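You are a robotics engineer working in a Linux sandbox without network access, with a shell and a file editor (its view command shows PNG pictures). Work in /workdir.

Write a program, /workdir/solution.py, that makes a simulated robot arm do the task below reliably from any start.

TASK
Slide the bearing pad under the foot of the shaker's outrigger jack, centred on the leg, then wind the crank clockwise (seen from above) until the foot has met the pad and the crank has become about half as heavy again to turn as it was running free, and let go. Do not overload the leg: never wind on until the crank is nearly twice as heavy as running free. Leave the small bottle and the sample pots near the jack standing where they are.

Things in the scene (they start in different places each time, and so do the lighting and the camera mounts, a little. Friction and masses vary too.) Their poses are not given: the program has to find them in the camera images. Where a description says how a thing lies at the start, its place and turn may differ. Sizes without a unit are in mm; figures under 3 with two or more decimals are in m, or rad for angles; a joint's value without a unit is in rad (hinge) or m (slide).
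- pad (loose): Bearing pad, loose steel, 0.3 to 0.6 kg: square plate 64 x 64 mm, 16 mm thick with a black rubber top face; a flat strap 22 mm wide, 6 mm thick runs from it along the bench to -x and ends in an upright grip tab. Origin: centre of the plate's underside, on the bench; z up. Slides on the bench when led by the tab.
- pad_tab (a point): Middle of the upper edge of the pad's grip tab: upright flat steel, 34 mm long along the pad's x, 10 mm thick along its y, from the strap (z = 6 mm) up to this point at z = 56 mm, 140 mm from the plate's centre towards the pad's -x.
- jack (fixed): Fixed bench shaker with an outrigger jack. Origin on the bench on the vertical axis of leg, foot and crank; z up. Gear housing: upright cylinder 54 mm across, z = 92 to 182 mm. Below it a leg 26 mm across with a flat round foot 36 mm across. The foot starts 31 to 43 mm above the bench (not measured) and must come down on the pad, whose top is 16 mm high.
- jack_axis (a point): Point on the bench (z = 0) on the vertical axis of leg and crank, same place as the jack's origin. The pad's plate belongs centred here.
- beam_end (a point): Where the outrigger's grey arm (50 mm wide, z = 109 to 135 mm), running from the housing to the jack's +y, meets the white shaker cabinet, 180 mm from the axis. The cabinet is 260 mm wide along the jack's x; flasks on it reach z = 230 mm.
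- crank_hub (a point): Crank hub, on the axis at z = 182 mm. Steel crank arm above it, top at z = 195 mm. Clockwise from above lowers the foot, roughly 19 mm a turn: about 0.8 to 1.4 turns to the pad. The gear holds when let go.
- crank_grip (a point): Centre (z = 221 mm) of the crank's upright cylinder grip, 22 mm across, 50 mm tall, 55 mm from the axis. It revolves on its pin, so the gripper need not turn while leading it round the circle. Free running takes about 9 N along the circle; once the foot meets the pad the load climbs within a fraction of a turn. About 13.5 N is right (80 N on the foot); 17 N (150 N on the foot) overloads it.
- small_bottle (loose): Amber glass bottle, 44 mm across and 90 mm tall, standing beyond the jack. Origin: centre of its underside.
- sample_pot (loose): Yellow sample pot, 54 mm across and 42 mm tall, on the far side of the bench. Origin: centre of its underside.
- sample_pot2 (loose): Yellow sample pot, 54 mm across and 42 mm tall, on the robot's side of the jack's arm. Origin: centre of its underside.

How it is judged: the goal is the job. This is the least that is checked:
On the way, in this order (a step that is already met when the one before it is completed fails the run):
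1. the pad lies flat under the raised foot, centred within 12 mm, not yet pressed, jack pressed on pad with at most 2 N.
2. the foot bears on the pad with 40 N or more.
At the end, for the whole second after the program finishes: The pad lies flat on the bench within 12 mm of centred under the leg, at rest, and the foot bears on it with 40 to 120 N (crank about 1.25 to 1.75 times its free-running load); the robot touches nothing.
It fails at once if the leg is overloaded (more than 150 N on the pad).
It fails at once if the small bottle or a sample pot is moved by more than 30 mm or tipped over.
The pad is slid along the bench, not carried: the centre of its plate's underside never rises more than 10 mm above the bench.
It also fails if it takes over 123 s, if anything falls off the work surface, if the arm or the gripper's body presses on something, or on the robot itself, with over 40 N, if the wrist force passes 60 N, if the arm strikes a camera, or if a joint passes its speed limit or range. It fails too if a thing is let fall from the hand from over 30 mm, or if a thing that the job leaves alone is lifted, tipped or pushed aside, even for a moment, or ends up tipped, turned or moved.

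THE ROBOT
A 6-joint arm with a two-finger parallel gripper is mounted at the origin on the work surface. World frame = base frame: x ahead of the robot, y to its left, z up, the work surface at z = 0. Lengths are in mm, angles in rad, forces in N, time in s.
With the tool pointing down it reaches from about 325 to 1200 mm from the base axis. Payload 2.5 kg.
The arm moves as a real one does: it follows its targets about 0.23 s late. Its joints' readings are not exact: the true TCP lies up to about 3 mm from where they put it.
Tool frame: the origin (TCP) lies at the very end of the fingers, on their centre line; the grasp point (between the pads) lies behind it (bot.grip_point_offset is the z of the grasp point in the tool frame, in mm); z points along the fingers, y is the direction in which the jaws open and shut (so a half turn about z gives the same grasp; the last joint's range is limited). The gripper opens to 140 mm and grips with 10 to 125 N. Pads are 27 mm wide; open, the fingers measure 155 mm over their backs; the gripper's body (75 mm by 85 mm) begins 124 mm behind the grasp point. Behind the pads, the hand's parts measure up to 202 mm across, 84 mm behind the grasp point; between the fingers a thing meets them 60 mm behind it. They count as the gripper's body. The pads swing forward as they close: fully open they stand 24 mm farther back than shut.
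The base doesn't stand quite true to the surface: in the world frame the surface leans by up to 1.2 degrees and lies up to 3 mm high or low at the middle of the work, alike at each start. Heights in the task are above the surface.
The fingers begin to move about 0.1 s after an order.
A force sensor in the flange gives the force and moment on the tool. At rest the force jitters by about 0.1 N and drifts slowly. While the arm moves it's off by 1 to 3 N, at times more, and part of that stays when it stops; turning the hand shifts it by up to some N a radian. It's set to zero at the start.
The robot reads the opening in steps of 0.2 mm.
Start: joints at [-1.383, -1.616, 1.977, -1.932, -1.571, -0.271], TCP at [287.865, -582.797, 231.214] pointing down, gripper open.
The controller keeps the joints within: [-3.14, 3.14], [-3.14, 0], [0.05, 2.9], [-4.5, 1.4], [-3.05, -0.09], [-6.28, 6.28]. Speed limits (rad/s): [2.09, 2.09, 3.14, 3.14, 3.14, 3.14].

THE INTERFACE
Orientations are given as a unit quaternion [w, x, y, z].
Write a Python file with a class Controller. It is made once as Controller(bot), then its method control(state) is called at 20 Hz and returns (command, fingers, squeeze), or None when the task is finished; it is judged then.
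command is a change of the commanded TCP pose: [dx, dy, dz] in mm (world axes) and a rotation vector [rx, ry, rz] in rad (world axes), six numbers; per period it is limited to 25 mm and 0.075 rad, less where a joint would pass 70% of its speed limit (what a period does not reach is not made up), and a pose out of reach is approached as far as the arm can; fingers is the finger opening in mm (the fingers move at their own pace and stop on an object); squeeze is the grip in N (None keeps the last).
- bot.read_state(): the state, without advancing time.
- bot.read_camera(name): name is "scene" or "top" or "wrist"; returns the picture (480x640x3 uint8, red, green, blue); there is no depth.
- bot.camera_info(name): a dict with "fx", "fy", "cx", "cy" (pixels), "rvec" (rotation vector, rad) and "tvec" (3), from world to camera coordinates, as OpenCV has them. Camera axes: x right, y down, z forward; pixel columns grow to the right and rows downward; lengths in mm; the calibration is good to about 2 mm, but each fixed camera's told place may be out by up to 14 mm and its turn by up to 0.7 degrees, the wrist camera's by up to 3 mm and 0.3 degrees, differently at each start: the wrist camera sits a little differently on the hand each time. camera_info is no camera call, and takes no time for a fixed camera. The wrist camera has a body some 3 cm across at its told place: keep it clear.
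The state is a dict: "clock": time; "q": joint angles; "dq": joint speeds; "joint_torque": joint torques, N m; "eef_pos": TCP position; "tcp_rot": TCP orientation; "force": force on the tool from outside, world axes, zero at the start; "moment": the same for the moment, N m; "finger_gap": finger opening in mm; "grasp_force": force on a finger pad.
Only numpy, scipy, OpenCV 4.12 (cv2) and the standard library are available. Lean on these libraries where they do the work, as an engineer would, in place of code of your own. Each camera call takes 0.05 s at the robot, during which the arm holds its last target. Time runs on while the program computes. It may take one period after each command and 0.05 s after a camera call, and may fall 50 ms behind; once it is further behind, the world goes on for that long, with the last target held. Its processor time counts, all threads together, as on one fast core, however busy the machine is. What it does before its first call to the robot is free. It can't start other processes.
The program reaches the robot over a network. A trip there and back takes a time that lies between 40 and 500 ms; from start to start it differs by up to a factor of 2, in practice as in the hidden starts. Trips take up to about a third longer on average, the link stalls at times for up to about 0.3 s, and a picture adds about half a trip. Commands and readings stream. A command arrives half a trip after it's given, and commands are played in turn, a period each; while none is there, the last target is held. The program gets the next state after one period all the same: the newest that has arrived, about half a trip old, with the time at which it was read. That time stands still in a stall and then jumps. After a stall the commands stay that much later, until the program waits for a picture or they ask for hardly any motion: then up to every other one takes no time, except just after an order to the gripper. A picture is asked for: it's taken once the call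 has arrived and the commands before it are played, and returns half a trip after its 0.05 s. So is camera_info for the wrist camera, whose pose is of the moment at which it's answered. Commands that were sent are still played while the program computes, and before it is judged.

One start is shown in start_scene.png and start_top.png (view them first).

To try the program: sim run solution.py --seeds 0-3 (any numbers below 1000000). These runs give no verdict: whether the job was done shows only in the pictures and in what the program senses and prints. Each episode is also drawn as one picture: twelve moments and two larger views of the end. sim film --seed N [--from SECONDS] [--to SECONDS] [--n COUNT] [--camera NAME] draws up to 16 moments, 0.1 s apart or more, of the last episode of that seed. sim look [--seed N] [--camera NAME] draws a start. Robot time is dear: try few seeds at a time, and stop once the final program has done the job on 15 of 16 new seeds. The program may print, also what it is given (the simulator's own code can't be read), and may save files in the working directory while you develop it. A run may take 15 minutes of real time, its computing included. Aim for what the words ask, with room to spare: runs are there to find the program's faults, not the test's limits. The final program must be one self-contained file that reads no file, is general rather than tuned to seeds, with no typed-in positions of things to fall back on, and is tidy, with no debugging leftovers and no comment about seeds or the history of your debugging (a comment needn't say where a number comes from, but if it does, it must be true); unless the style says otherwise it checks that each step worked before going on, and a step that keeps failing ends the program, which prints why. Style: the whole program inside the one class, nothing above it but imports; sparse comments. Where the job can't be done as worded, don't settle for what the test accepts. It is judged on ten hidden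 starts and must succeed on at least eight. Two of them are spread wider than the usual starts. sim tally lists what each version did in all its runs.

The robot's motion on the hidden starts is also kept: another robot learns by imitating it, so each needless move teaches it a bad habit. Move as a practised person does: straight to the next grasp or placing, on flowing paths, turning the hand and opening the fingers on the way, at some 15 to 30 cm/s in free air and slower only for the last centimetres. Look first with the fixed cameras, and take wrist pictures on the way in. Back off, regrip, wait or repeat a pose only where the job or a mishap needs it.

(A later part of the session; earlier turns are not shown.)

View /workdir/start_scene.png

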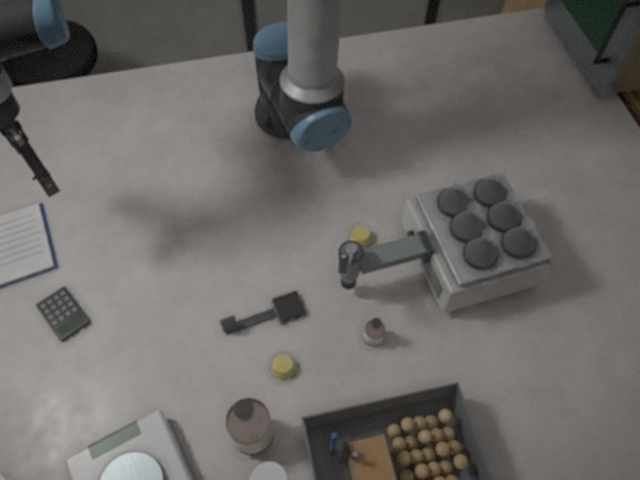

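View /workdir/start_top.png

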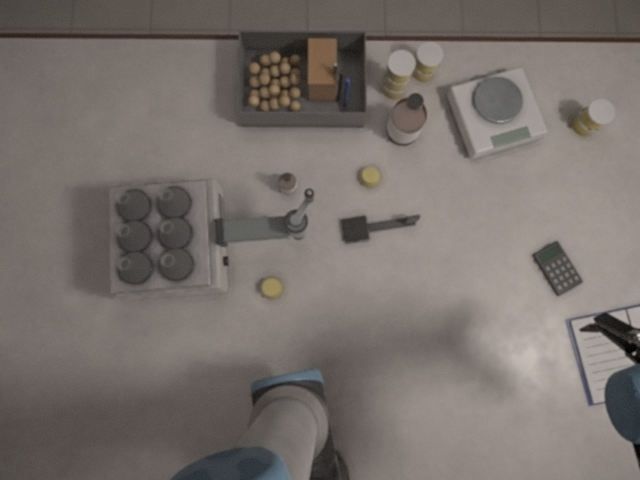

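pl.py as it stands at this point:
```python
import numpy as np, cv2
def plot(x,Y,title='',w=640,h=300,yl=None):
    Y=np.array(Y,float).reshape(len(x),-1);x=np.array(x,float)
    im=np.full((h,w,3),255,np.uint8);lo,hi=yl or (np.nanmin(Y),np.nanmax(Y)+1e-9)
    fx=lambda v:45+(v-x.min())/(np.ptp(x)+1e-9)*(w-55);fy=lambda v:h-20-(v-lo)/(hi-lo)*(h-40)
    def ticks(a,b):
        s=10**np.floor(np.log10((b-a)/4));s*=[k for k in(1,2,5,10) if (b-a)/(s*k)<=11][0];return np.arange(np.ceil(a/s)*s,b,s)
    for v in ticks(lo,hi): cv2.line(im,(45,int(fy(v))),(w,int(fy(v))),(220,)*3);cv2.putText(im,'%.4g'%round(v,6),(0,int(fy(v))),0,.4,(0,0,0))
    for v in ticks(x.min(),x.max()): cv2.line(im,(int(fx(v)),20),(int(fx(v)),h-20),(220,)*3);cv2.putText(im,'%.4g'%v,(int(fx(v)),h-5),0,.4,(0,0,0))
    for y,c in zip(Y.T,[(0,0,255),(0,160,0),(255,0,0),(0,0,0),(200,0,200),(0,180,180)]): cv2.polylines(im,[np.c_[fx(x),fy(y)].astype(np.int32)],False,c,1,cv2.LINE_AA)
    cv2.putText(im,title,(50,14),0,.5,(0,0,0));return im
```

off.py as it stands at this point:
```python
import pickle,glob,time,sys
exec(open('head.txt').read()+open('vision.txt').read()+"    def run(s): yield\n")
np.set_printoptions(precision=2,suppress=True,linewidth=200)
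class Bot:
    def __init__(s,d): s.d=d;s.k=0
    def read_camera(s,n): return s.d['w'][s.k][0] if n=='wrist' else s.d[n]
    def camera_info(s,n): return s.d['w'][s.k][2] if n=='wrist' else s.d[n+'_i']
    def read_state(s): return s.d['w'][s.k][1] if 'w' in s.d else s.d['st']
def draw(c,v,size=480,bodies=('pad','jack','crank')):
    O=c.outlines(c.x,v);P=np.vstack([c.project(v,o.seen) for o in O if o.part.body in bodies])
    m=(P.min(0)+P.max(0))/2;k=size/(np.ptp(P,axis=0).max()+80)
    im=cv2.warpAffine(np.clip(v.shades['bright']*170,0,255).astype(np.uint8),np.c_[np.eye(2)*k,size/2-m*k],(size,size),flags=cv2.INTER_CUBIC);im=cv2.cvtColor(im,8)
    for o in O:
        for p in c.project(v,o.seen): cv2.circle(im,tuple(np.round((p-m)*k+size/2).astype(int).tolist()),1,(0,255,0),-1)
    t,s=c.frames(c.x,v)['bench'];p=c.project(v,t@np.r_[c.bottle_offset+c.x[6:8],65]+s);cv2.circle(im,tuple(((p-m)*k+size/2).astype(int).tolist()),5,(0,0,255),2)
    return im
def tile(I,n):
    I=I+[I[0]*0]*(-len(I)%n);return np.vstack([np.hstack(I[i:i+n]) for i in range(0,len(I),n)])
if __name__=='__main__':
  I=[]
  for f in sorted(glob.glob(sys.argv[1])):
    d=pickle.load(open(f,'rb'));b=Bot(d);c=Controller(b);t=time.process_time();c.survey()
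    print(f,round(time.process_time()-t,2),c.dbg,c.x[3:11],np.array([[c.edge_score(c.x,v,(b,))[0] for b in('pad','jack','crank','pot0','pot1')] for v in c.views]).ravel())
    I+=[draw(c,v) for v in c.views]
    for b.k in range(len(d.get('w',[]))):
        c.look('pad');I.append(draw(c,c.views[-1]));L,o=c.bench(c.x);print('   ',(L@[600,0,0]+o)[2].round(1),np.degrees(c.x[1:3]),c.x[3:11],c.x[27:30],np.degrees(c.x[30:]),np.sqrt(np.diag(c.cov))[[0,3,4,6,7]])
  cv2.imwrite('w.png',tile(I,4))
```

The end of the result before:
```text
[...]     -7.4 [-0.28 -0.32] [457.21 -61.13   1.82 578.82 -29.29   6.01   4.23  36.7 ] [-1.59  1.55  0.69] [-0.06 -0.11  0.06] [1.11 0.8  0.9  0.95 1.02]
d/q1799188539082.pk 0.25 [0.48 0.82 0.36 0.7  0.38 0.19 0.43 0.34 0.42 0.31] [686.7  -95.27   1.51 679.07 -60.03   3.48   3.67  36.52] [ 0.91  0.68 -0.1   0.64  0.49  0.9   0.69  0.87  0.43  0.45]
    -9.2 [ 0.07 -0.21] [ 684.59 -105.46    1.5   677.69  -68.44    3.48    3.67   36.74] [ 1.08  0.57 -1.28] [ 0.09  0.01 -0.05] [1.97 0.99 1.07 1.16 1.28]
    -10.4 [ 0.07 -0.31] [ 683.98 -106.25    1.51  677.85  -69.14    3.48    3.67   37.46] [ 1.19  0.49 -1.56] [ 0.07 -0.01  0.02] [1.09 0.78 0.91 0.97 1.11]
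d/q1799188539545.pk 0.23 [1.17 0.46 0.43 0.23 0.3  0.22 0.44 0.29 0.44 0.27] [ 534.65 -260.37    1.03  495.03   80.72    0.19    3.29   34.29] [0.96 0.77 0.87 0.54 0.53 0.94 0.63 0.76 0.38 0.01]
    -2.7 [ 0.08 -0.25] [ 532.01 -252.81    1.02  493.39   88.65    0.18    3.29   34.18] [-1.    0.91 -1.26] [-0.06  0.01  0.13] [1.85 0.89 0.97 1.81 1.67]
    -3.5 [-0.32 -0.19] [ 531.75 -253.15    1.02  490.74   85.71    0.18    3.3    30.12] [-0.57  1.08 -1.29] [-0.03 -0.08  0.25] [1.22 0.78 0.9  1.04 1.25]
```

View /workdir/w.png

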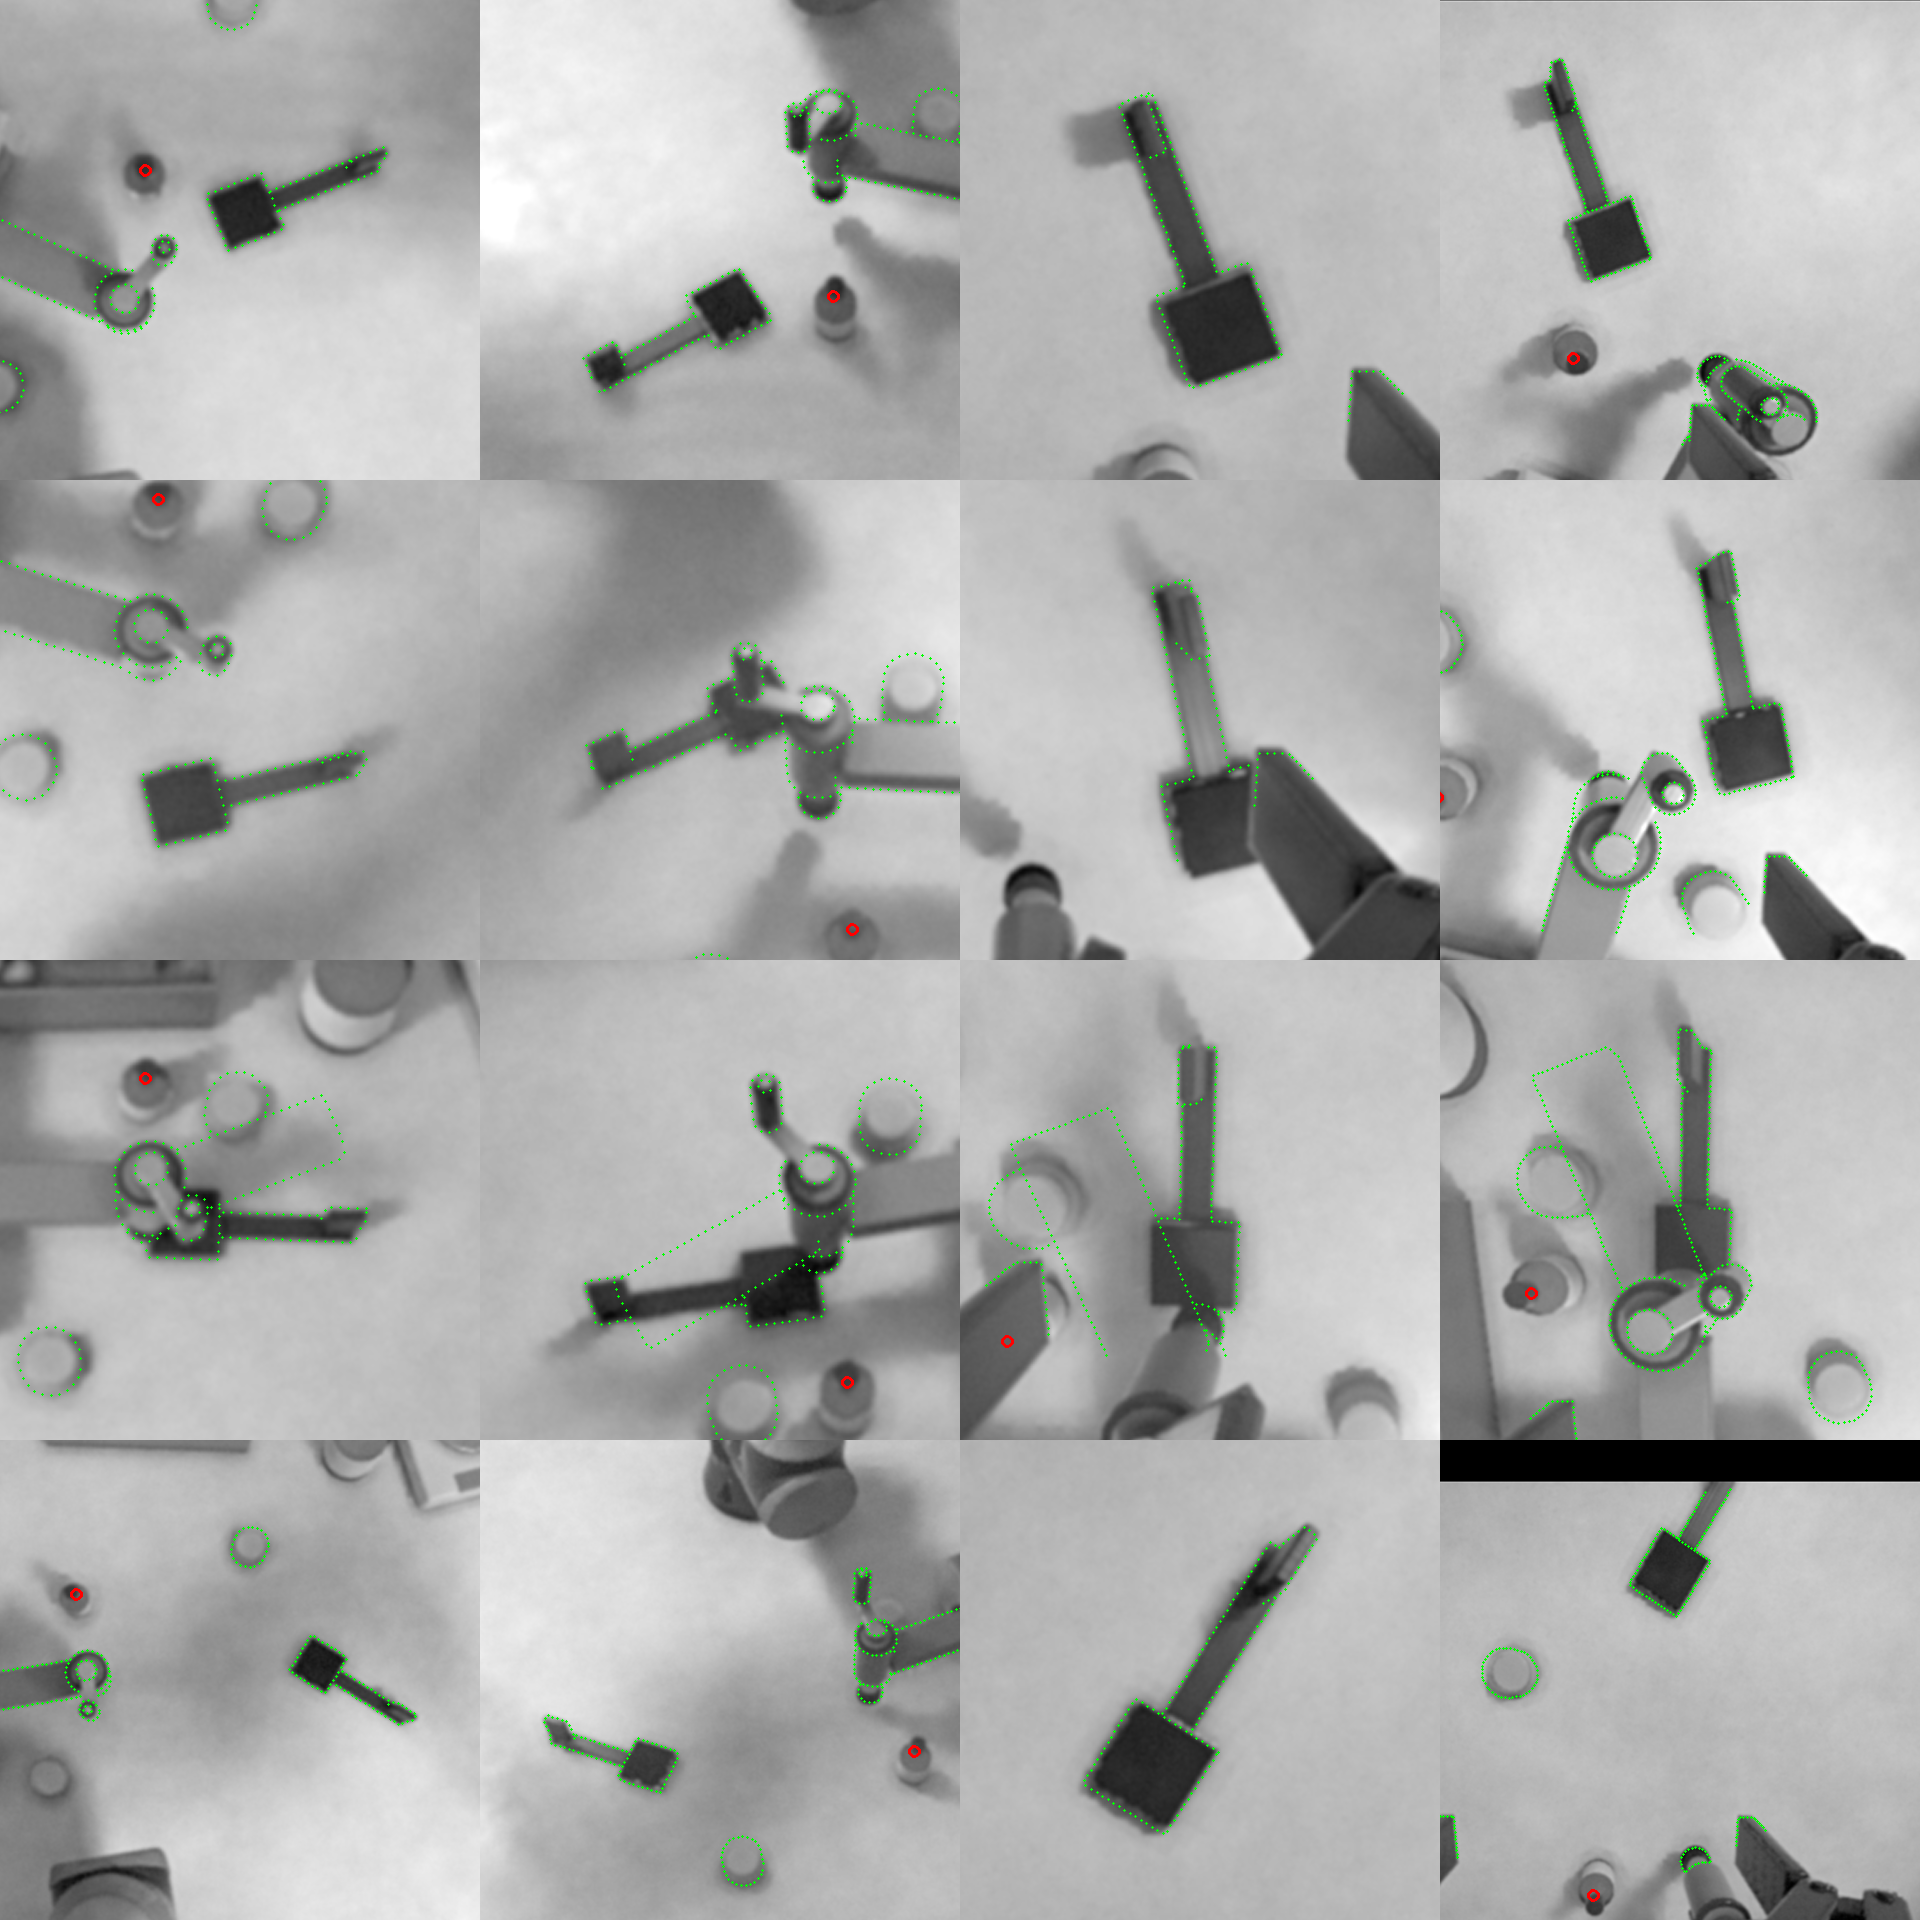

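```bash
cd /workdir; python3 - <<'E'
s=open('vision.txt').read()
s=s.replace('''self.box((-20, 20), (inner - 3, inner + 40), (tip - 70, tip - 38)),
                               self.box((-22, 22), (5, 70), (-150, -140))])''','''self.box((-19, 19), (inner - 3, inner + 33), (tip - 75, tip - 58)),
                               self.box((-21, 21), (8, 65), (-165, -152))])''')
s=s.replace("self.box((-40, 40), (-45, 45), (-200, -140))","self.box((-20, 20), (-45, 45), (-200, -142))")
s=s.replace('''        beam = np.array([self.box((-w, w), range(40, 160, 10), [128]) for w in (20, 32)])
''','''        beam = np.array([np.vstack([self.box((-side, side), range(40, 160, 10), [128]),
                                    self.box(range(-22, 23, 3), [end], [138])])
                         for side, end in ((20, 168), (32, 150))])
''')
open('vision.txt','w').write(s)
E
cat > t1.py <<'E'
from off import *
I=[];J=[]
for f in sorted(glob.glob('d/[pq]*')):
    c=Controller(Bot(pickle.load(open(f,'rb'))));c.survey();print(c.x[6:15])
    g=np.dstack(np.mgrid[-140:140:1,-80:400:1]).astype(float)@c.rotation([0,0,c.x[8]])[:2,:2].T+c.x[6:8]
    I.append(np.clip(c.overhead(c.views[0],'bright',g,138)*170,0,255))
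    grid = np.dstack(np.mgrid[220:1000:3, -560:560:3]).astype(float)
    J.append(cv2.resize(np.clip(c.overhead(c.views[0],'yellow',grid,30)*400+30,0,255),(480,280)))
cv2.imwrite('w.png',tile(I+J[4:],4))
E
python3 t1.py
```

View /workdir/w.png

```text
[ 613.95  127.27    0.21    5.53   37.38  468.84  177.17  690.4  -108.14]
[557.24 -48.7    5.88   2.91  36.94 469.33  75.24 770.36 -99.76]
[ 586.73   23.85    5.95    3.84   34.93  693.22 -103.35  497.45  143.98]
[ 577.34   19.09    0.14    0.03   39.25  705.69 -113.45  441.43   93.24]
[ 560.49  193.63   -0.03    5.35   40.15  756.06 -136.37  440.18  277.76]
[ 553.76   47.82    6.21    0.01   39.75  727.62 -155.86  428.1   144.57]
[ 559.73    0.08    5.91    3.77   35.58  749.38 -133.22  478.42  112.77]
[ 585.01  -53.78    6.16    2.5    33.8   688.15 -155.51  460.57   55.42]
[ 405.55  -13.16    5.86    5.57   39.19  749.52 -132.15  327.76  124.01]
[ 577.06  -18.51    6.01    4.22   36.81  480.59   89.15  723.2  -143.4 ]
[ 677.87  -58.38   -0.04    3.66   37.82  558.31   25.76  788.82 -147.84]
[ 495.03   80.72    0.19    3.29   34.29  714.16 -150.96  983.12 -229.24]
[ WARN:0@3.236] global loadsave.cpp:1063 imwrite_ Unsupported depth image for selected encoder is fallbacked to CV_8U.
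```

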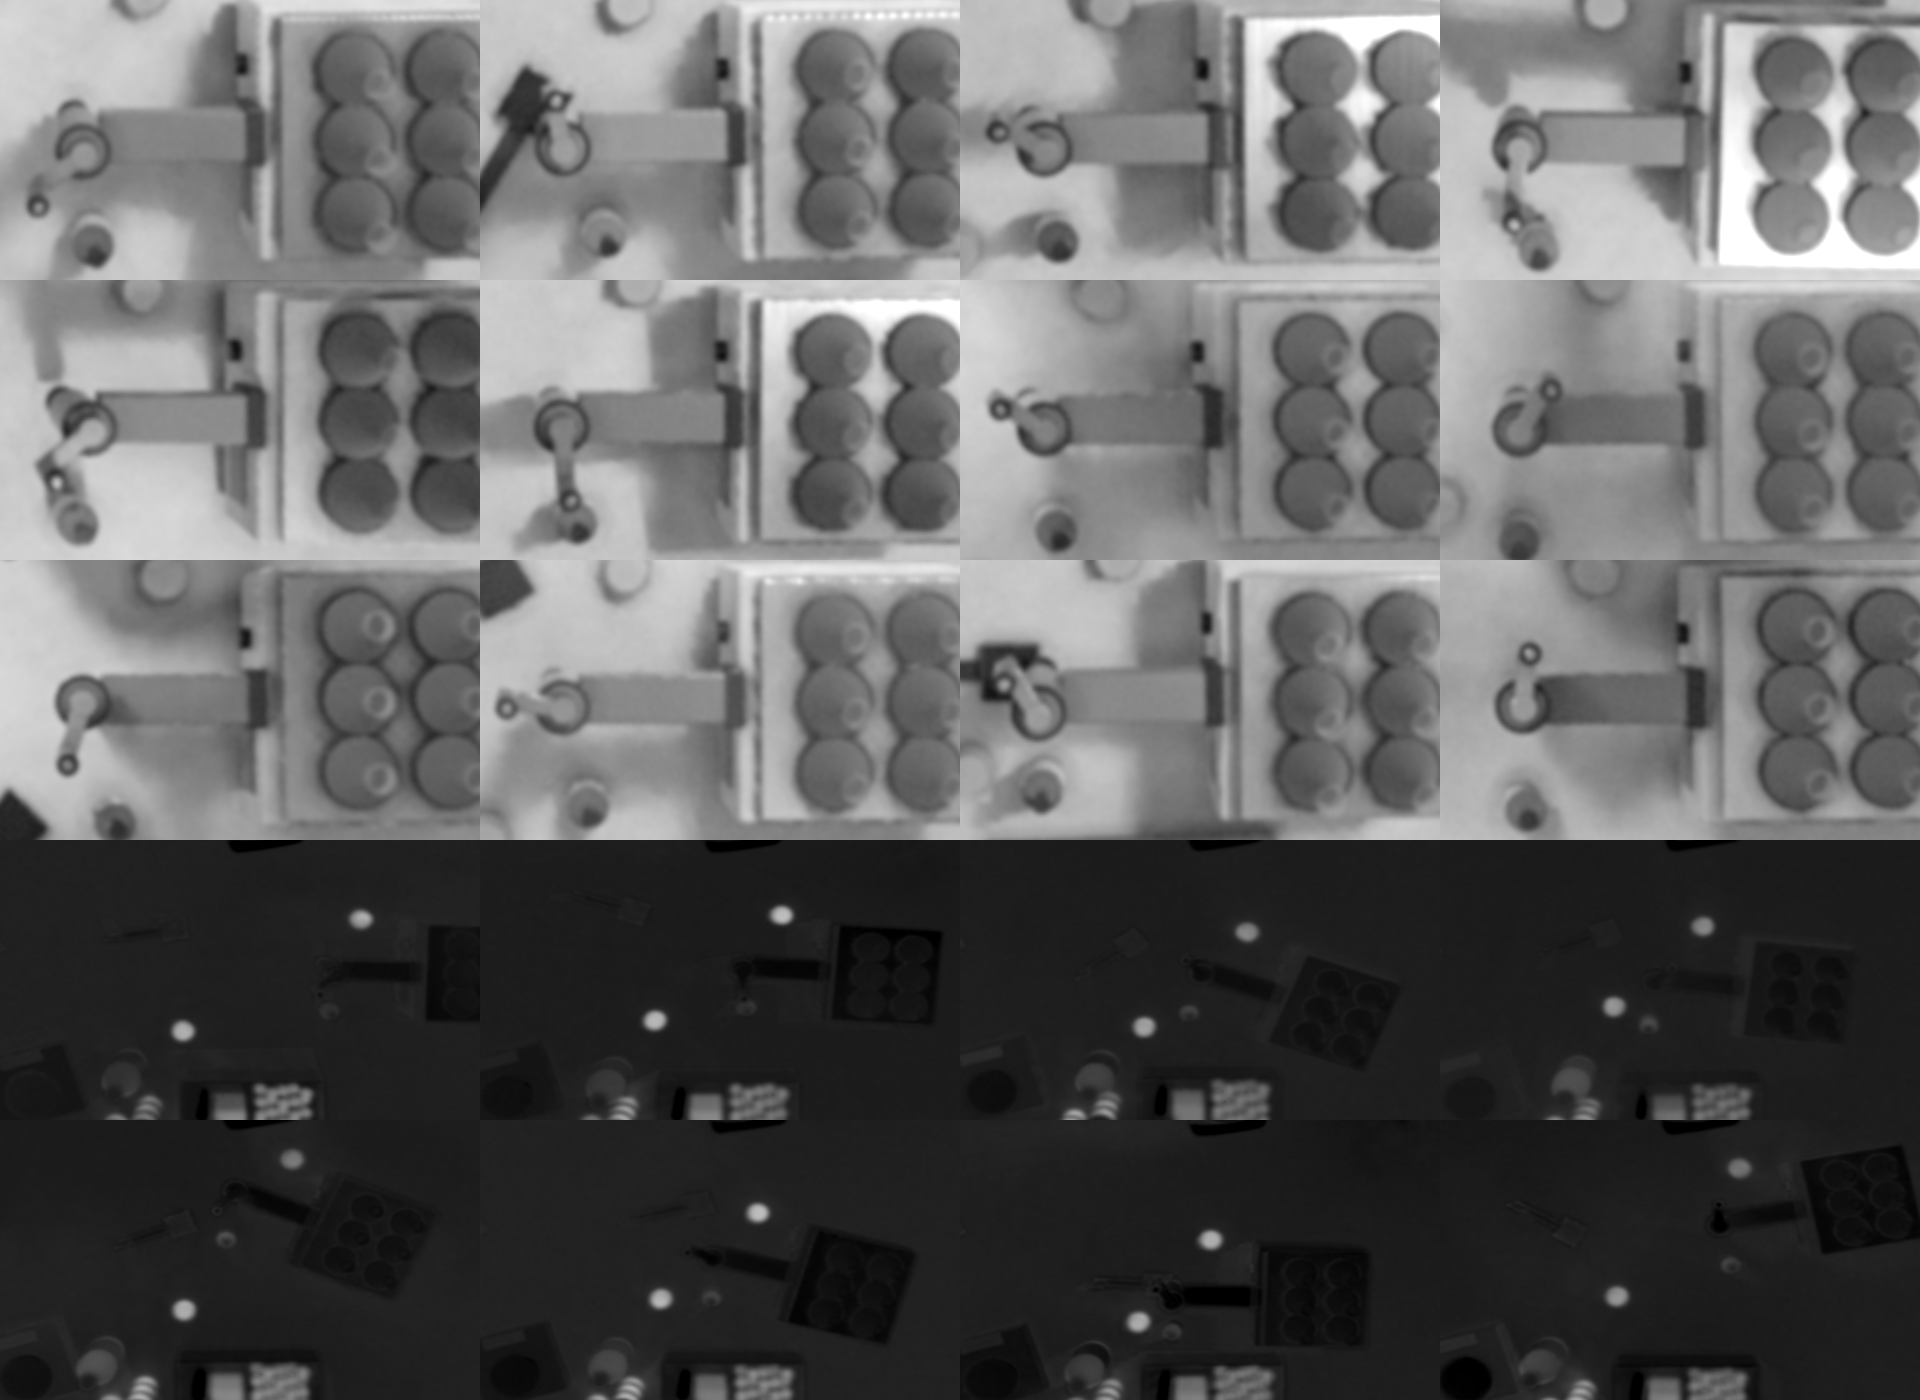

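```bash
cd /workdir; python3 - <<'E'
s=open('vision.txt').read()
s=s.replace('''self.box(range(-22, 23, 3), [end], [138])])
                         for side, end in ((20, 168), (32, 150))])''','''self.box(range(-22, 23, 4), ends, [138])])
                         for side, ends in ((20, (173, 173)), (32, (155, 192)))])''')
s=s.replace('''        self.x[self.POTS] = self.find_blobs(self.overhead(top, "yellow", grid, 30), grid, 26, 2).ravel()
''','''        yellow = cv2.morphologyEx(self.overhead(top, "yellow", grid, 25), cv2.MORPH_OPEN, np.ones((10, 10)),
                                  borderValue=0)
        self.x[self.POTS] = self.find_blobs(yellow, grid, 26, 2).ravel()
''')
s=s.replace('"yellow": (red + green) / 2 - blue,','"yellow": (grey - blue) / (grey + 0.1),')
open('vision.txt','w').write(s)
E
cat > glob_fit.py <<'E'
from off import *
C=[]
for f in sorted(sum([glob.glob(a) for a in sys.argv[1:]],[])):
    d=pickle.load(open(f,'rb'));b=Bot(d);c=Controller(b);P0=np.linalg.inv(c.cov);c.survey()
    for b.k in range(len(d.get('w',[])) if 'q1' in f else min(1,len(d.get('w',[])))): c.look('pad')
    C.append(c)
parts=C[0].parts;NP=len(parts);fingers=NP*3+3;NS=NP*3+3+2+3
for c in C:
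    for v in c.views: v.parts=parts+v.parts[NP:]
idx={id(p):i for i,p in enumerate(parts)}
def deform(p,pts,s):
    if id(p) not in idx: return pts+np.c_[0*pts[:,0],np.sign(pts[:,1])*s[fingers],0*pts[:,0]+s[fingers+1]]
    dr,a,b=s[idx[id(p)]*3:][:3];lo,hi=p.points.min(0),p.points.max(0);u=(pts-(lo+hi)/2)/((hi-lo)/2)
    return pts+np.c_[u[:,:2]*dr,(a+b)/2+u[:,2]*(b-a)/2]
P0[3:10,3:10]=0;P0[11:15,11:15]=np.eye(4)*1e-9;x0=np.zeros(33);x0[10]=37;P0[:3,:3]=0
s=np.zeros(NS)
for it in range(5):
    n=33*len(C)+NS;H=np.zeros((n,n));g=np.zeros(n);E=[]
    for k,c in enumerate(C):
        M=[c.match_edges(c.x,v,np.zeros(2),2) for v in c.views]
        def res(z):
            x,s=z[:33],z[33:];e=[]
            for v,F in zip(c.views,M):
                fr=c.frames(x,v);k1=s[NP*3+['top','scene','wrist'].index(v.name)]/100
                for o in F:
                    t,sh=fr[o.part.body];q=deform(o.part,o.points,s)@t.T+sh;q=q/q[:,2:];q[:,:2]*=1+k1*(q[:,:2]**2).sum(1)[:,None]
                    e.append(((c.project(v,q)-o.edge)*o.normals).sum(1))
            L,o=c.bench(x);e.append([((L@[550,-50,0]+o)[2]-s[-3]),(x[1]-s[-2]/100)*500,(x[2]-s[-1]/100)*500])
            return np.concatenate(e)
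        z=np.r_[c.x,s];e=res(z);J=approx_fprime(z,res,1e-5);w=np.r_[np.concatenate([o.weight for F in M for o in F])/(1+(e[:-3]/.6)**2)*2,1,1,1]
        i=np.r_[k*33:k*33+33,n-NS:n];H[np.ix_(i,i)]+=J.T*w@J;g[i]+=J.T@(w*e);j=i[:33];H[np.ix_(j,j)]+=P0;g[j]+=P0@(c.x-x0);E.append(np.median(abs(e)))
    ps=np.full(NS,1/16.);ps[[1,2,4,5,7,8]]=10;H[-NS:,-NS:]+=np.diag(ps);g[-NS:]+=s*ps
    dz=-np.linalg.solve(H,g);s+=dz[-NS:]
    for k,c in enumerate(C): c.x+=dz[k*33:k*33+33]
    print(np.mean(E))
sd=np.sqrt(np.diag(np.linalg.inv(H)))[-NS:]
for i,p in enumerate(parts):
    if p.shade: print(p.body,np.ptp(p.points[:,1])/2,p.points[:,2].min(),p.points[:,2].max(),s[i*3:i*3+3],sd[i*3:i*3+3])
print('k1%,finger,plane',s[NP*3:],sd[NP*3:])
print(np.array([c.x[27:30] for c in C]))
E
python3 glob_fit.py 'd/[pq]*'
```

```text
0.6538039743124205
0.47720032471438545
0.39314817895242044
0.3497497288186893
0.3590600285012961
pad 32.0 0.0 16.0 [-1.46 -0.58 -0.36] [0.07 0.28 0.27]
pad 11.0 0.0 6.0 [0.05 0.53 0.24] [0.06 0.26 0.27]
pad 5.0 6.0 56.0 [-0.77  0.   -0.05] [0.09 0.32 0.28]
foot 18.0 0.0 8.0 [-0.96  3.05  2.61] [0.2  1.37 3.17]
jack 27.0 92.0 172.0 [-3.55 -0.45 -0.24] [0.15 0.93 4.  ]
jack 28.5 172.0 178.0 [-2.14  3.8   6.26] [0.09 0.66 0.5 ]
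jack 13.0 196.0 197.0 [-0.45  2.27  1.57] [0.12 0.58 0.57]
beam 75.0 109.0 135.0 [-0.96  5.1   2.36] [0.18 0.7  0.74]
crank 11.0 196.0 246.0 [-1.39  1.32  3.98] [0.07 0.63 0.6 ]
crank 5.0 247.0 248.0 [-0.49  5.61  4.79] [0.15 0.87 0.78]
pot0 27.0 0.0 42.0 [ -0.87   3.06 -14.18] [0.16 0.88 1.58]
pot1 27.0 0.0 42.0 [-1.27  2.49 -3.59] [0.24 1.34 2.48]
k1%,finger,plane [-4.23 -4.64  0.54 -0.94 -3.7  -5.17 -0.73 -0.32] [2.1  1.88 0.44 0.7  2.08 1.07 0.15 0.14]
[[ 0.    0.    0.  ]
 [ 0.    0.    0.  ]
 [ 0.    0.    0.  ]
 [ 0.    0.    0.  ]
 [ 0.    0.    0.  ]
 [ 0.    0.    0.  ]
 [ 0.    0.    0.  ]
 [ 0.    0.    0.  ]
 [ 1.45  2.14  1.77]
 [-1.48  1.74  1.61]
 [ 1.35  0.78 -0.73]
 [-1.08  0.86 -0.5 ]]
```

```bash
cd /workdir; python3 - <<'E'
s=open('vision.txt').read()
s=s.replace('''        grey = (red + green + blue) / 3
''','''        grey = (red + green + blue) / 3
        light = cv2.GaussianBlur(image ** 2.2, (0, 0), 0.7) @ np.float32([[1, 1], [1, 1], [1, -2]]) / 6
''')
s=s.replace('''            shades={''','''            linear={"bright": light[..., 0].copy(), "dark": -light[..., 0], "yellow": light[..., 1].copy()},
            shades={''')
s=s.replace("profile = self.sample(view.shades","profile = self.sample(view.linear")
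s=s.replace("cylinder(27, 92, 172)","cylinder(24, 92, 176)").replace("cylinder(28.5, 172, 178)","cylinder(27, 176, 182)").replace("cylinder(5, 247, 248)","cylinder(5, 250, 251)")
open('vision.txt','w').write(s)
E
python3 glob_fit.py 'd/[pq]*'
```

```text
0.5439077871075497
0.39844705625013055
0.3503928704569857
0.3134091350592046
0.304232429199456
pad 32.0 0.0 16.0 [-0.42 -0.62 -0.29] [0.07 0.28 0.27]
pad 11.0 0.0 6.0 [0.7  0.23 0.45] [0.06 0.26 0.27]
pad 5.0 6.0 56.0 [-0.28  0.    0.05] [0.09 0.32 0.28]
foot 18.0 0.0 8.0 [-0.23  3.13  3.95] [0.18 1.35 2.16]
jack 24.0 92.0 176.0 [-1.29  1.07  0.02] [0.13 0.88 4.  ]
jack 27.0 176.0 182.0 [-0.37  1.76  2.87] [0.1  0.68 0.53]
jack 13.0 196.0 197.0 [-0.74  2.82  1.98] [0.12 0.59 0.58]
beam 75.0 109.0 135.0 [-0.88  4.73  3.22] [0.18 0.73 0.76]
crank 11.0 196.0 246.0 [-0.87  0.93  3.55] [0.08 0.67 0.62]
crank 5.0 250.0 251.0 [-0.7   3.49  3.83] [0.14 0.77 0.72]
pot0 27.0 0.0 42.0 [-2.44  0.26 -8.77] [0.21 1.38 1.64]
pot1 27.0 0.0 42.0 [-3.09 -0.54 -5.15] [0.28 2.27 1.73]
k1%,finger,plane [-0.83 -2.76  0.57  1.62  3.41 -4.76 -0.69 -0.36] [2.1  1.95 0.48 0.28 1.09 1.09 0.15 0.14]
[[ 0.    0.    0.  ]
 [ 0.    0.    0.  ]
 [ 0.    0.    0.  ]
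 [ 0.    0.    0.  ]
 [ 0.    0.    0.  ]
 [ 0.    0.    0.  ]
 [ 0.    0.    0.  ]
 [ 0.    0.    0.  ]
 [ 0.97  3.42  2.97]
 [-1.78  3.05  2.88]
 [ 1.04  1.92  0.18]
 [-1.43  2.33  0.62]]
```

```bash
cd /workdir; python3 - <<'E'
s=open('vision.txt').read()
s=s.replace("cylinder(24, 92, 176)","cylinder(23, 92, 176)").replace("cylinder(13, 196, 197)","cylinder(12.5, 196, 197)").replace("cylinder(5, 250, 251)","cylinder(4.5, 250, 251)").replace("cylinder(11, 196, 246)","cylinder(10.5, 196, 246)").replace("cylinder(27, 0, 42)","cylinder(25, 0, 38)")
s=s.replace("0.06, 0, 1)\n",'0.06, 0, 0.15 if o.part.shade == "yellow" else 1)\n')
open('vision.txt','w').write(s)
E
cat > motion.txt <<'E'
    # ---- Motion

    def world(self, point, height):
        lean, origin = self.bench(self.x)
        return lean @ (*point, height) + origin

    def pointing_down(self, yaw):
        return self.bench(self.x)[0] @ self.rotation([0, 0, yaw]) @ np.diag([1.0, -1, -1])

    def tab(self, pad):
        return pad[..., :2] - self.TAB_REACH * self.heading(pad[..., 2])

    def grip(self):
        return self.x[self.JACK][:2] + self.CRANK_RADIUS * self.heading(self.x[self.CRANK])

    def step(self, position, turn=None):
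        turn = self.turn if turn is None else turn
        command = np.r_[position - self.position, Rotation.from_matrix(turn @ self.turn.T).as_rotvec()]
        self.position, self.turn = position, turn
        return command, self.gap, self.squeeze

    def hold(self, periods):
        forces = []
        for _ in range(periods):
            yield self.step(self.position)
            forces.append(self.state["force"])
        return np.mean(forces, axis=0)

    def arrive(self, tolerance):
        for _ in range(50):
            if np.linalg.norm(self.state["eef_pos"] - self.position) < tolerance:
                return
            yield self.step(self.position)
        raise self.Failure("the arm did not reach its target")

    def timing(self, length, speed):
        """Distance covered after each period: a smooth start and slow last centimetres."""
        s = np.linspace(0, length, 400)
        middle = (s[1:] + s[:-1]) / 2
        rate = np.minimum(np.sqrt(1400 * np.minimum(middle, length - middle)), 35 + 4 * (length - middle))
        t = np.r_[0, np.cumsum(np.diff(s) / np.minimum(rate, speed))]
        ticks = np.arange(-3, t[-1] / self.PERIOD + 5) * self.PERIOD
        return gaussian_filter1d(np.interp(ticks, t, s), 1.6, radius=3, mode="nearest")[1:]

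    def move(self, corners, turn=None, speed=280, gap=None, gap_from=0.0):
        """Follow a polygon with rounded corners, setting the fingers after a share of the way."""
        corners = np.array([self.position, *corners])
        degree = min(2, len(corners) - 1)
        knots = np.r_[[0] * degree, np.linspace(0, 1, len(corners) - degree + 1), [1] * degree]
        path = BSpline(knots, corners, degree)(np.linspace(0, 1, 200))
        run = np.r_[0, np.linalg.norm(np.diff(path, axis=0), axis=1).cumsum()]
        first = self.turn
        twist = Rotation.from_matrix((first if turn is None else turn) @ first.T).as_rotvec()
        for s in self.timing(run[-1], min(speed, run[-1] / (np.linalg.norm(twist) + 1e-6))):
            if gap is not None and s >= gap_from * run[-1]:
                self.gap = gap
            share = np.sin(min(s / run[-1] / 0.9, 1) * np.pi / 2) ** 2
            yield self.step(np.array([np.interp(s, run, c) for c in path.T]), self.rotation(twist * share) @ first)
            if np.linalg.norm(self.state["force"]) > 25:
                raise self.Failure("the hand met something on its way")

    def grasp(self, name, width, squeeze):
        """Close on a thing and return the force reading of the still empty hand."""
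        self.gap, self.squeeze = 0, squeeze
        empty, held = [self.state["force"]], 0
        for _ in range(60):
            yield self.step(self.position)
            gap = self.state["finger_gap"]
            if gap > width + 10:
                empty.append(self.state["force"])
            held = held + 1 if abs(gap - width) < 4 and self.state["grasp_force"] > 0.4 * squeeze else 0
            if held == 2:
                return np.median(empty[-5:], axis=0)
        raise self.Failure(f"the fingers did not close on the {name}")

    def release(self, gap):
        self.gap = gap
        for _ in range(60):
            yield self.step(self.position)
            if self.state["grasp_force"] < 2:
                return
        raise self.Failure("the fingers did not open")

    # ---- The pad

    def clearance(self, poses):
        """Distances from pad and hand to each thing nearby, for an array of pad poses."""
        axis, beam = self.x[self.JACK][:2], self.heading(self.x[self.JACK][2] + np.pi / 2)
        plate, strap = (0, 32, 32), (-95, 63, 11)
        fingers, links, hand = ((-self.TAB_REACH, *half) for half in ((15, 30), (22, 55), (45, 70)))
        things = [(pot, 27, (plate, strap, fingers)) for pot in self.x[self.POTS].reshape(2, 2)]
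        things += [(axis + self.bottle_offset, 28, (plate, strap, links)), (self.grip(), 11, (hand,))]
        things += [(axis + reach * beam, 30, (hand,)) for reach in (0, 90, 180)]
        forward, left = self.heading(poses[..., 2]), self.heading(poses[..., 2] + np.pi / 2)
        distances = []
        for centre, radius, boxes in things:
            along, across = (((centre - poses[..., :2]) * d).sum(-1) for d in (forward, left))
            distances += [np.hypot(np.maximum(abs(along - at) - length, 0), np.maximum(abs(across) - width, 0)) - radius
                          for at, length, width in boxes]
        return np.array(distances)

    def plan_slide(self):
        """The shortest smooth run of pad poses to the leg that keeps clear of everything."""
        start, jack = self.x[self.PAD], self.x[self.JACK]
        in_line = (jack[2] + np.pi / 2 - start[2] + np.pi) % (2 * np.pi) - np.pi
        options = np.mgrid[-120:121:40, -120:121:40, -1:1.01:0.1].reshape(3, -1).T
        ends = (*jack[:2], start[2]) + options * (0, 0, 1)
        bends = (start + ends) / 2 + options * (1, 1, 0)

        def curves(which, count):
            u = np.linspace(0, 1, count)[:, None, None]
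            return (1 - u) ** 2 * start + 2 * u * (1 - u) * bends[which] + u ** 2 * ends[which]

        paths = curves(slice(None), 20)
        room = self.clearance(paths)
        wanted = np.minimum(room[:, 0], 30)
        cost = sum(np.linalg.norm(np.diff(p, axis=0), axis=2).sum(0) for p in (paths[..., :2], self.tab(paths)))
        cost += 100 * (options[:, 2] ** 2 + (options[:, 2] - in_line) ** 2) + ((wanted - room.min(1)).clip(0) ** 2).sum(0)
        best = cost.argmin()
        print('plan',options[best],room[:,:,best].min()) #DBG
        if (room[:, :, best].min(1) < wanted[:, best] - 24).any():
            raise self.Failure("there is no clear way to slide the pad under the jack")
        return curves([best], 200)[:, 0]

    def slide(self, path, zero):
        """Lead the held pad along path, feeling for the bench so that it stays down on it."""
        tabs = self.tab(path)
        travel = np.maximum(*(np.linalg.norm(np.diff(p, axis=0), axis=1) for p in (tabs, path[:, :2])))
        run = np.r_[0, travel.cumsum()]
        lean, origin, first = self.bench(self.x)[0], self.position.copy(), self.turn
        for s in self.timing(run[-1], 150):
            dx, dy, yaw = (np.interp(s, run, c - c[0]) for c in (*tabs.T, path[:, 2]))
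            force = self.state["force"] - zero
            if np.linalg.norm(force[:2]) > 25 or force[2] > 45:
                raise self.Failure("the pad is blocked")
            origin[2] += np.clip(0.004 * (force[2] - 3), -0.1, 0.1)
            yield self.step(origin + lean @ (dx, dy, 0), self.rotation(lean[:, 2] * yaw) @ first)
        self.x[self.PAD] = path[-1]
        self.cov[self.PAD, self.PAD] += np.diag([10, 10, 0.1]) ** 2

    def place_pad(self):
        pad = self.x[self.PAD]
        beside_jack = np.linalg.norm(self.tab(pad) - self.x[self.JACK][:2]) < 330
        yield from self.move([self.world(self.tab(pad), 250 if beside_jack else 170)], self.pointing_down(pad[2] + np.pi))
        yield from self.arrive(3)
        self.look("pad")
        pad = self.x[self.PAD]
        self.mark('descend') #DBG
        yield from self.move([self.world(self.tab(pad), z) for z in (110, 22)], self.pointing_down(pad[2] + np.pi), gap=40)
        yield from self.arrive(8)
        self.mark('grasp') #DBG
        zero = yield from self.grasp("tab", 10, 80)
        for _ in range(3):
            self.mark('slide') #DBG
            yield from self.slide(self.plan_slide(), zero)
            yield from self.arrive(4)
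            self.mark('check') #DBG
            view = self.capture("scene")
            self.fit([view], [np.zeros(2)])
            self.views.append(view) #DBG
            self.confirm([view], "pad")
            if self.off_centre() < 5:
                self.mark('release') #DBG
                return (yield from self.release(40))
        raise self.Failure("the pad could not be centred under the leg")

    def off_centre(self):
        return np.linalg.norm((self.x[self.PAD] - self.x[self.JACK])[:2])

    # ---- The crank

    def reach_crank(self):
        tab = self.tab(self.x[self.PAD])
        self.mark('rise') #DBG
        yield from self.move([self.world(tab, 220), self.world(tab, 290), self.world(self.grip(), 275)], gap=70, gap_from=0.7)
        yield from self.arrive(3)
        self.look("jack", "crank")
        self.mark('descend') #DBG
        if self.off_centre() > 9:
            raise self.Failure("the pad shifted when it was let go")
        yield from self.move([self.world(self.grip(), z) for z in (255, 206)], gap=50)
        yield from self.arrive(8)
        self.mark('grasp') #DBG
        return (yield from self.grasp("crank", 22, 60))

    def wind(self, zero):
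        lean, start = self.bench(self.x)[0][:, :2], self.x[self.CRANK]
        centre = self.position - self.CRANK_RADIUS * lean @ self.heading(start)
        sent = turned = rate = 0.0
        angles, loads = [], []
        self.mark('wind') #DBG
        while sent < 2 * np.pi * 1.9:
            x, y = (self.state["eef_pos"] - centre) @ lean
            turned += (start - turned - np.arctan2(y, x) + np.pi) % (2 * np.pi) - np.pi
            outward, backward = lean @ self.heading(start - turned), lean @ self.heading(start - turned + np.pi / 2)
            force = self.state["force"] - zero
            if np.linalg.norm(force) > 40:
                raise self.Failure("the crank binds")
            angles.append(turned)
            loads.append(force @ backward)
            centre += 0.004 * (force @ outward) * outward + (0, 0, 0.002 * force[2])
            self.wl.append([self.state['clock'],sent,turned,loads[-1],force@outward,force[2],*centre,*(self.state['moment']@np.c_[outward,backward])]) #DBG
            wanted = 1.0 if sent < 3.5 else 0.4
            if turned > 4.5:
                free = np.median([l for a,l in zip(angles,loads) if .5<a<4.5])
                now = np.mean(loads[-5:])
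                if now > 1.2*free: wanted = .15
                if now > 1.48*free: return
            rate += np.clip(wanted - rate, -0.1, 0.1)
            sent += rate * self.PERIOD
            yield self.step(centre + self.CRANK_RADIUS * lean @ self.heading(start - sent))
        raise self.Failure("the crank never became heavier")

    # ---- The job

    def run(self):
        self.turn, self.position = self.hand_pose(self.state)
        self.gap, self.squeeze = 140, 40
        try:
            self.survey()
            self.mark('go') #DBG
            yield from self.place_pad()
            zero = yield from self.reach_crank()
            yield from self.wind(zero)
            yield from self.hold(15)
            self.mark('release') #DBG
            yield from self.release(50)
            yield from self.move([self.position + (0, 0, 70)])
        except self.Failure as reason:
            print(f"Stopped: {reason}.")
            self.gap = max(self.gap, 45)
            yield from self.hold(10)
        self.dump() #DBG

    def control(self, state):
        self.state = state
        out=next(self.job, None); self.log.append((state,self.position)); return out #DBG
        return next(self.job, None)
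E
cat > dbg.txt <<'E'

    log=[];wl=[];marks=[]
    def mark(s,n):
        np.set_printoptions(precision=2,suppress=True,linewidth=200)
        s.marks.append((n,len(s.log),s.x.copy()))
        print('%5.1f'%s.state['clock'],n,*(['pad-jack',s.x[3:5]-s.x[6:8],'jack',s.x[6:11],'z',s.x[0].round(1),np.degrees(s.x[1:3]),'cam',s.x[27:30]] if n in('go','descend','rise') else []))
    def dump(s):
        import pickle,time
        f='d/r%d_%d.pk'%(time.time(),s.marks[0][2][6] if s.marks else 0);print(f)
        pickle.dump(dict(s.bot.d,log=s.log,wl=np.array(s.wl),marks=s.marks,middle=s.middle),open(f,'wb'))
class Rec:
    def __init__(s,b): s.b=b;s.d={'w':[],'all':[]};s.read_state=b.read_state
    def read_camera(s,n): s.im=s.b.read_camera(n);s.st=s.b.read_state();return s.im
    def camera_info(s,n):
        i=s.b.camera_info(n)
        if getattr(s,'im',None) is None: return i
        s.d['all'].append((n,s.im,s.st,i))
        if n=='wrist': s.d['w'].append((s.im,s.st,i))
        elif n not in s.d: s.d[n]=s.im;s.d[n+'_i']=i;s.d['st']=s.st
        s.im=None
        return i
_i=Controller.__init__
def _n(s,b): s.log=[];s.wl=[];s.marks=[];_i(s,Rec(b))
Controller.__init__=_n
E
cat > mk.sh <<'E'
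cat head.txt vision.txt motion.txt dbg.txt > dev.py; cat head.txt vision.txt motion.txt | grep -v '#DBG' > solution.py
E
cat > show.py <<'E'
import numpy as np,cv2,pickle,glob,sys
from pl import plot
r=[]
for f in sorted(glob.glob('d/r*'))[-int(sys.argv[1]):]:
    d=pickle.load(open(f,'rb'));L=d['log'];W=d['wl'];k=([m[1]+10 for m in d['marks'] if m[0]=='wind']+[len(L)])[0];L=L[50:k];t=[s['clock'] for s,p in L]
    a=plot(t,[np.r_[s['force'],s['grasp_force']/10,s['finger_gap']/10] for s,p in L],f,h=380)
    r.append(np.hstack([a,plot(W[:,2],np.c_[W[:,3:6],W[:,9]*4],'Ft Fr Fz M',h=380),plot(W[:,2],np.c_[W[:,6:9]-W[0,6:9],W[:,1]-W[:,2]],'centre, lead',h=380)] if len(W) else [a,a*0,a*0]))
cv2.imwrite('f.png',np.vstack(r))
E
sh mk.sh; sim run dev.py --seeds 1-2; python3 show.py 2
```

View /workdir/f.png

```text
seed 1: ran (35.14 s, 0.45 s of it while the program computed)
  peaks (forces smoothed over 0.04 s; joint_speed as a share of its limit): {'wrist_N': 13.77, 'joint_speed': 0.24}
  printed:
      0.0 go pad-jack [-108.41 -159.89] jack [616.24 123.42   6.16   5.53  40.23] z -1.7 [ 0.02 -0.2 ] cam [0. 0. 0.]
      3.8 descend pad-jack [-109.46 -160.18] jack [621.78 109.57   6.16   5.53  41.06] z -4.8 [-0.15 -0.4 ] cam [-1.8   1.49 -0.31]
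      6.2 grasp
      6.7 slide
    plan [-40.  -40.   -0.5] 32.319810351463616
      8.8 check
      8.8 release
      9.6 rise pad-jack [ 0.95 -1.17] jack [621.69 109.66   6.16   5.53  41.08] z -4.9 [-0.17 -0.38] cam [-1.79  1.48 -0.31]
     11.9 descend pad-jack [ 1.17 -0.84] jack [621.59 110.79   6.16   5.54  41.6 ] z -5.9 [-0.09 -0.19] cam [-2.18  1.62 -0.38]
     13.7 grasp
     14.2 wind
     32.2 release
    d/r1799216955_616.pk
seed 2: ran (34.94 s, 0.53 s of it while the program computed)
  peaks (forces smoothed over 0.04 s; joint_speed as a share of its limit): {'wrist_N': 15.36, 'joint_speed': 0.56}
  printed:
      0.0 go pad-jack [ -87.03 -334.07] jack [590.49  23.36   5.96   3.83  36.04] z -0.6 [ 0.11 -0.06] cam [0. 0. 0.]
      3.1 descend pad-jack [ -86.86 -335.5 ] jack [587.66  12.02   5.96   3.83  35.61] z -3.1 [0.09 0.08] cam [0.19 2.04 0.82]
      5.5 grasp
      6.1 slide
    plan [0.  0.  0.1] 37.57595703662588
      9.4 check
      9.4 slide
    plan [0. 0. 0.] 38.6077255427808
     10.7 check
     10.7 release
     11.7 rise pad-jack [0.25 0.37] jack [587.71  12.07   5.96   3.83  35.52] z -3.2 [0.07 0.07] cam [0.19 2.04 0.82]
     14.1 descend pad-jack [-0.58  0.5 ] jack [589.15  12.8    5.96   3.82  35.73] z -4.6 [-0.06  0.08] cam [0.12 2.12 0.82]
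     16.2 grasp
     16.8 wind
     31.8 release
    d/r1799216955_590.pk
seed 1 drawn, picture: /workdir/pics/film_14_1.png
seed 2 drawn, picture: /workdir/pics/film_14_2.png
2 run
```

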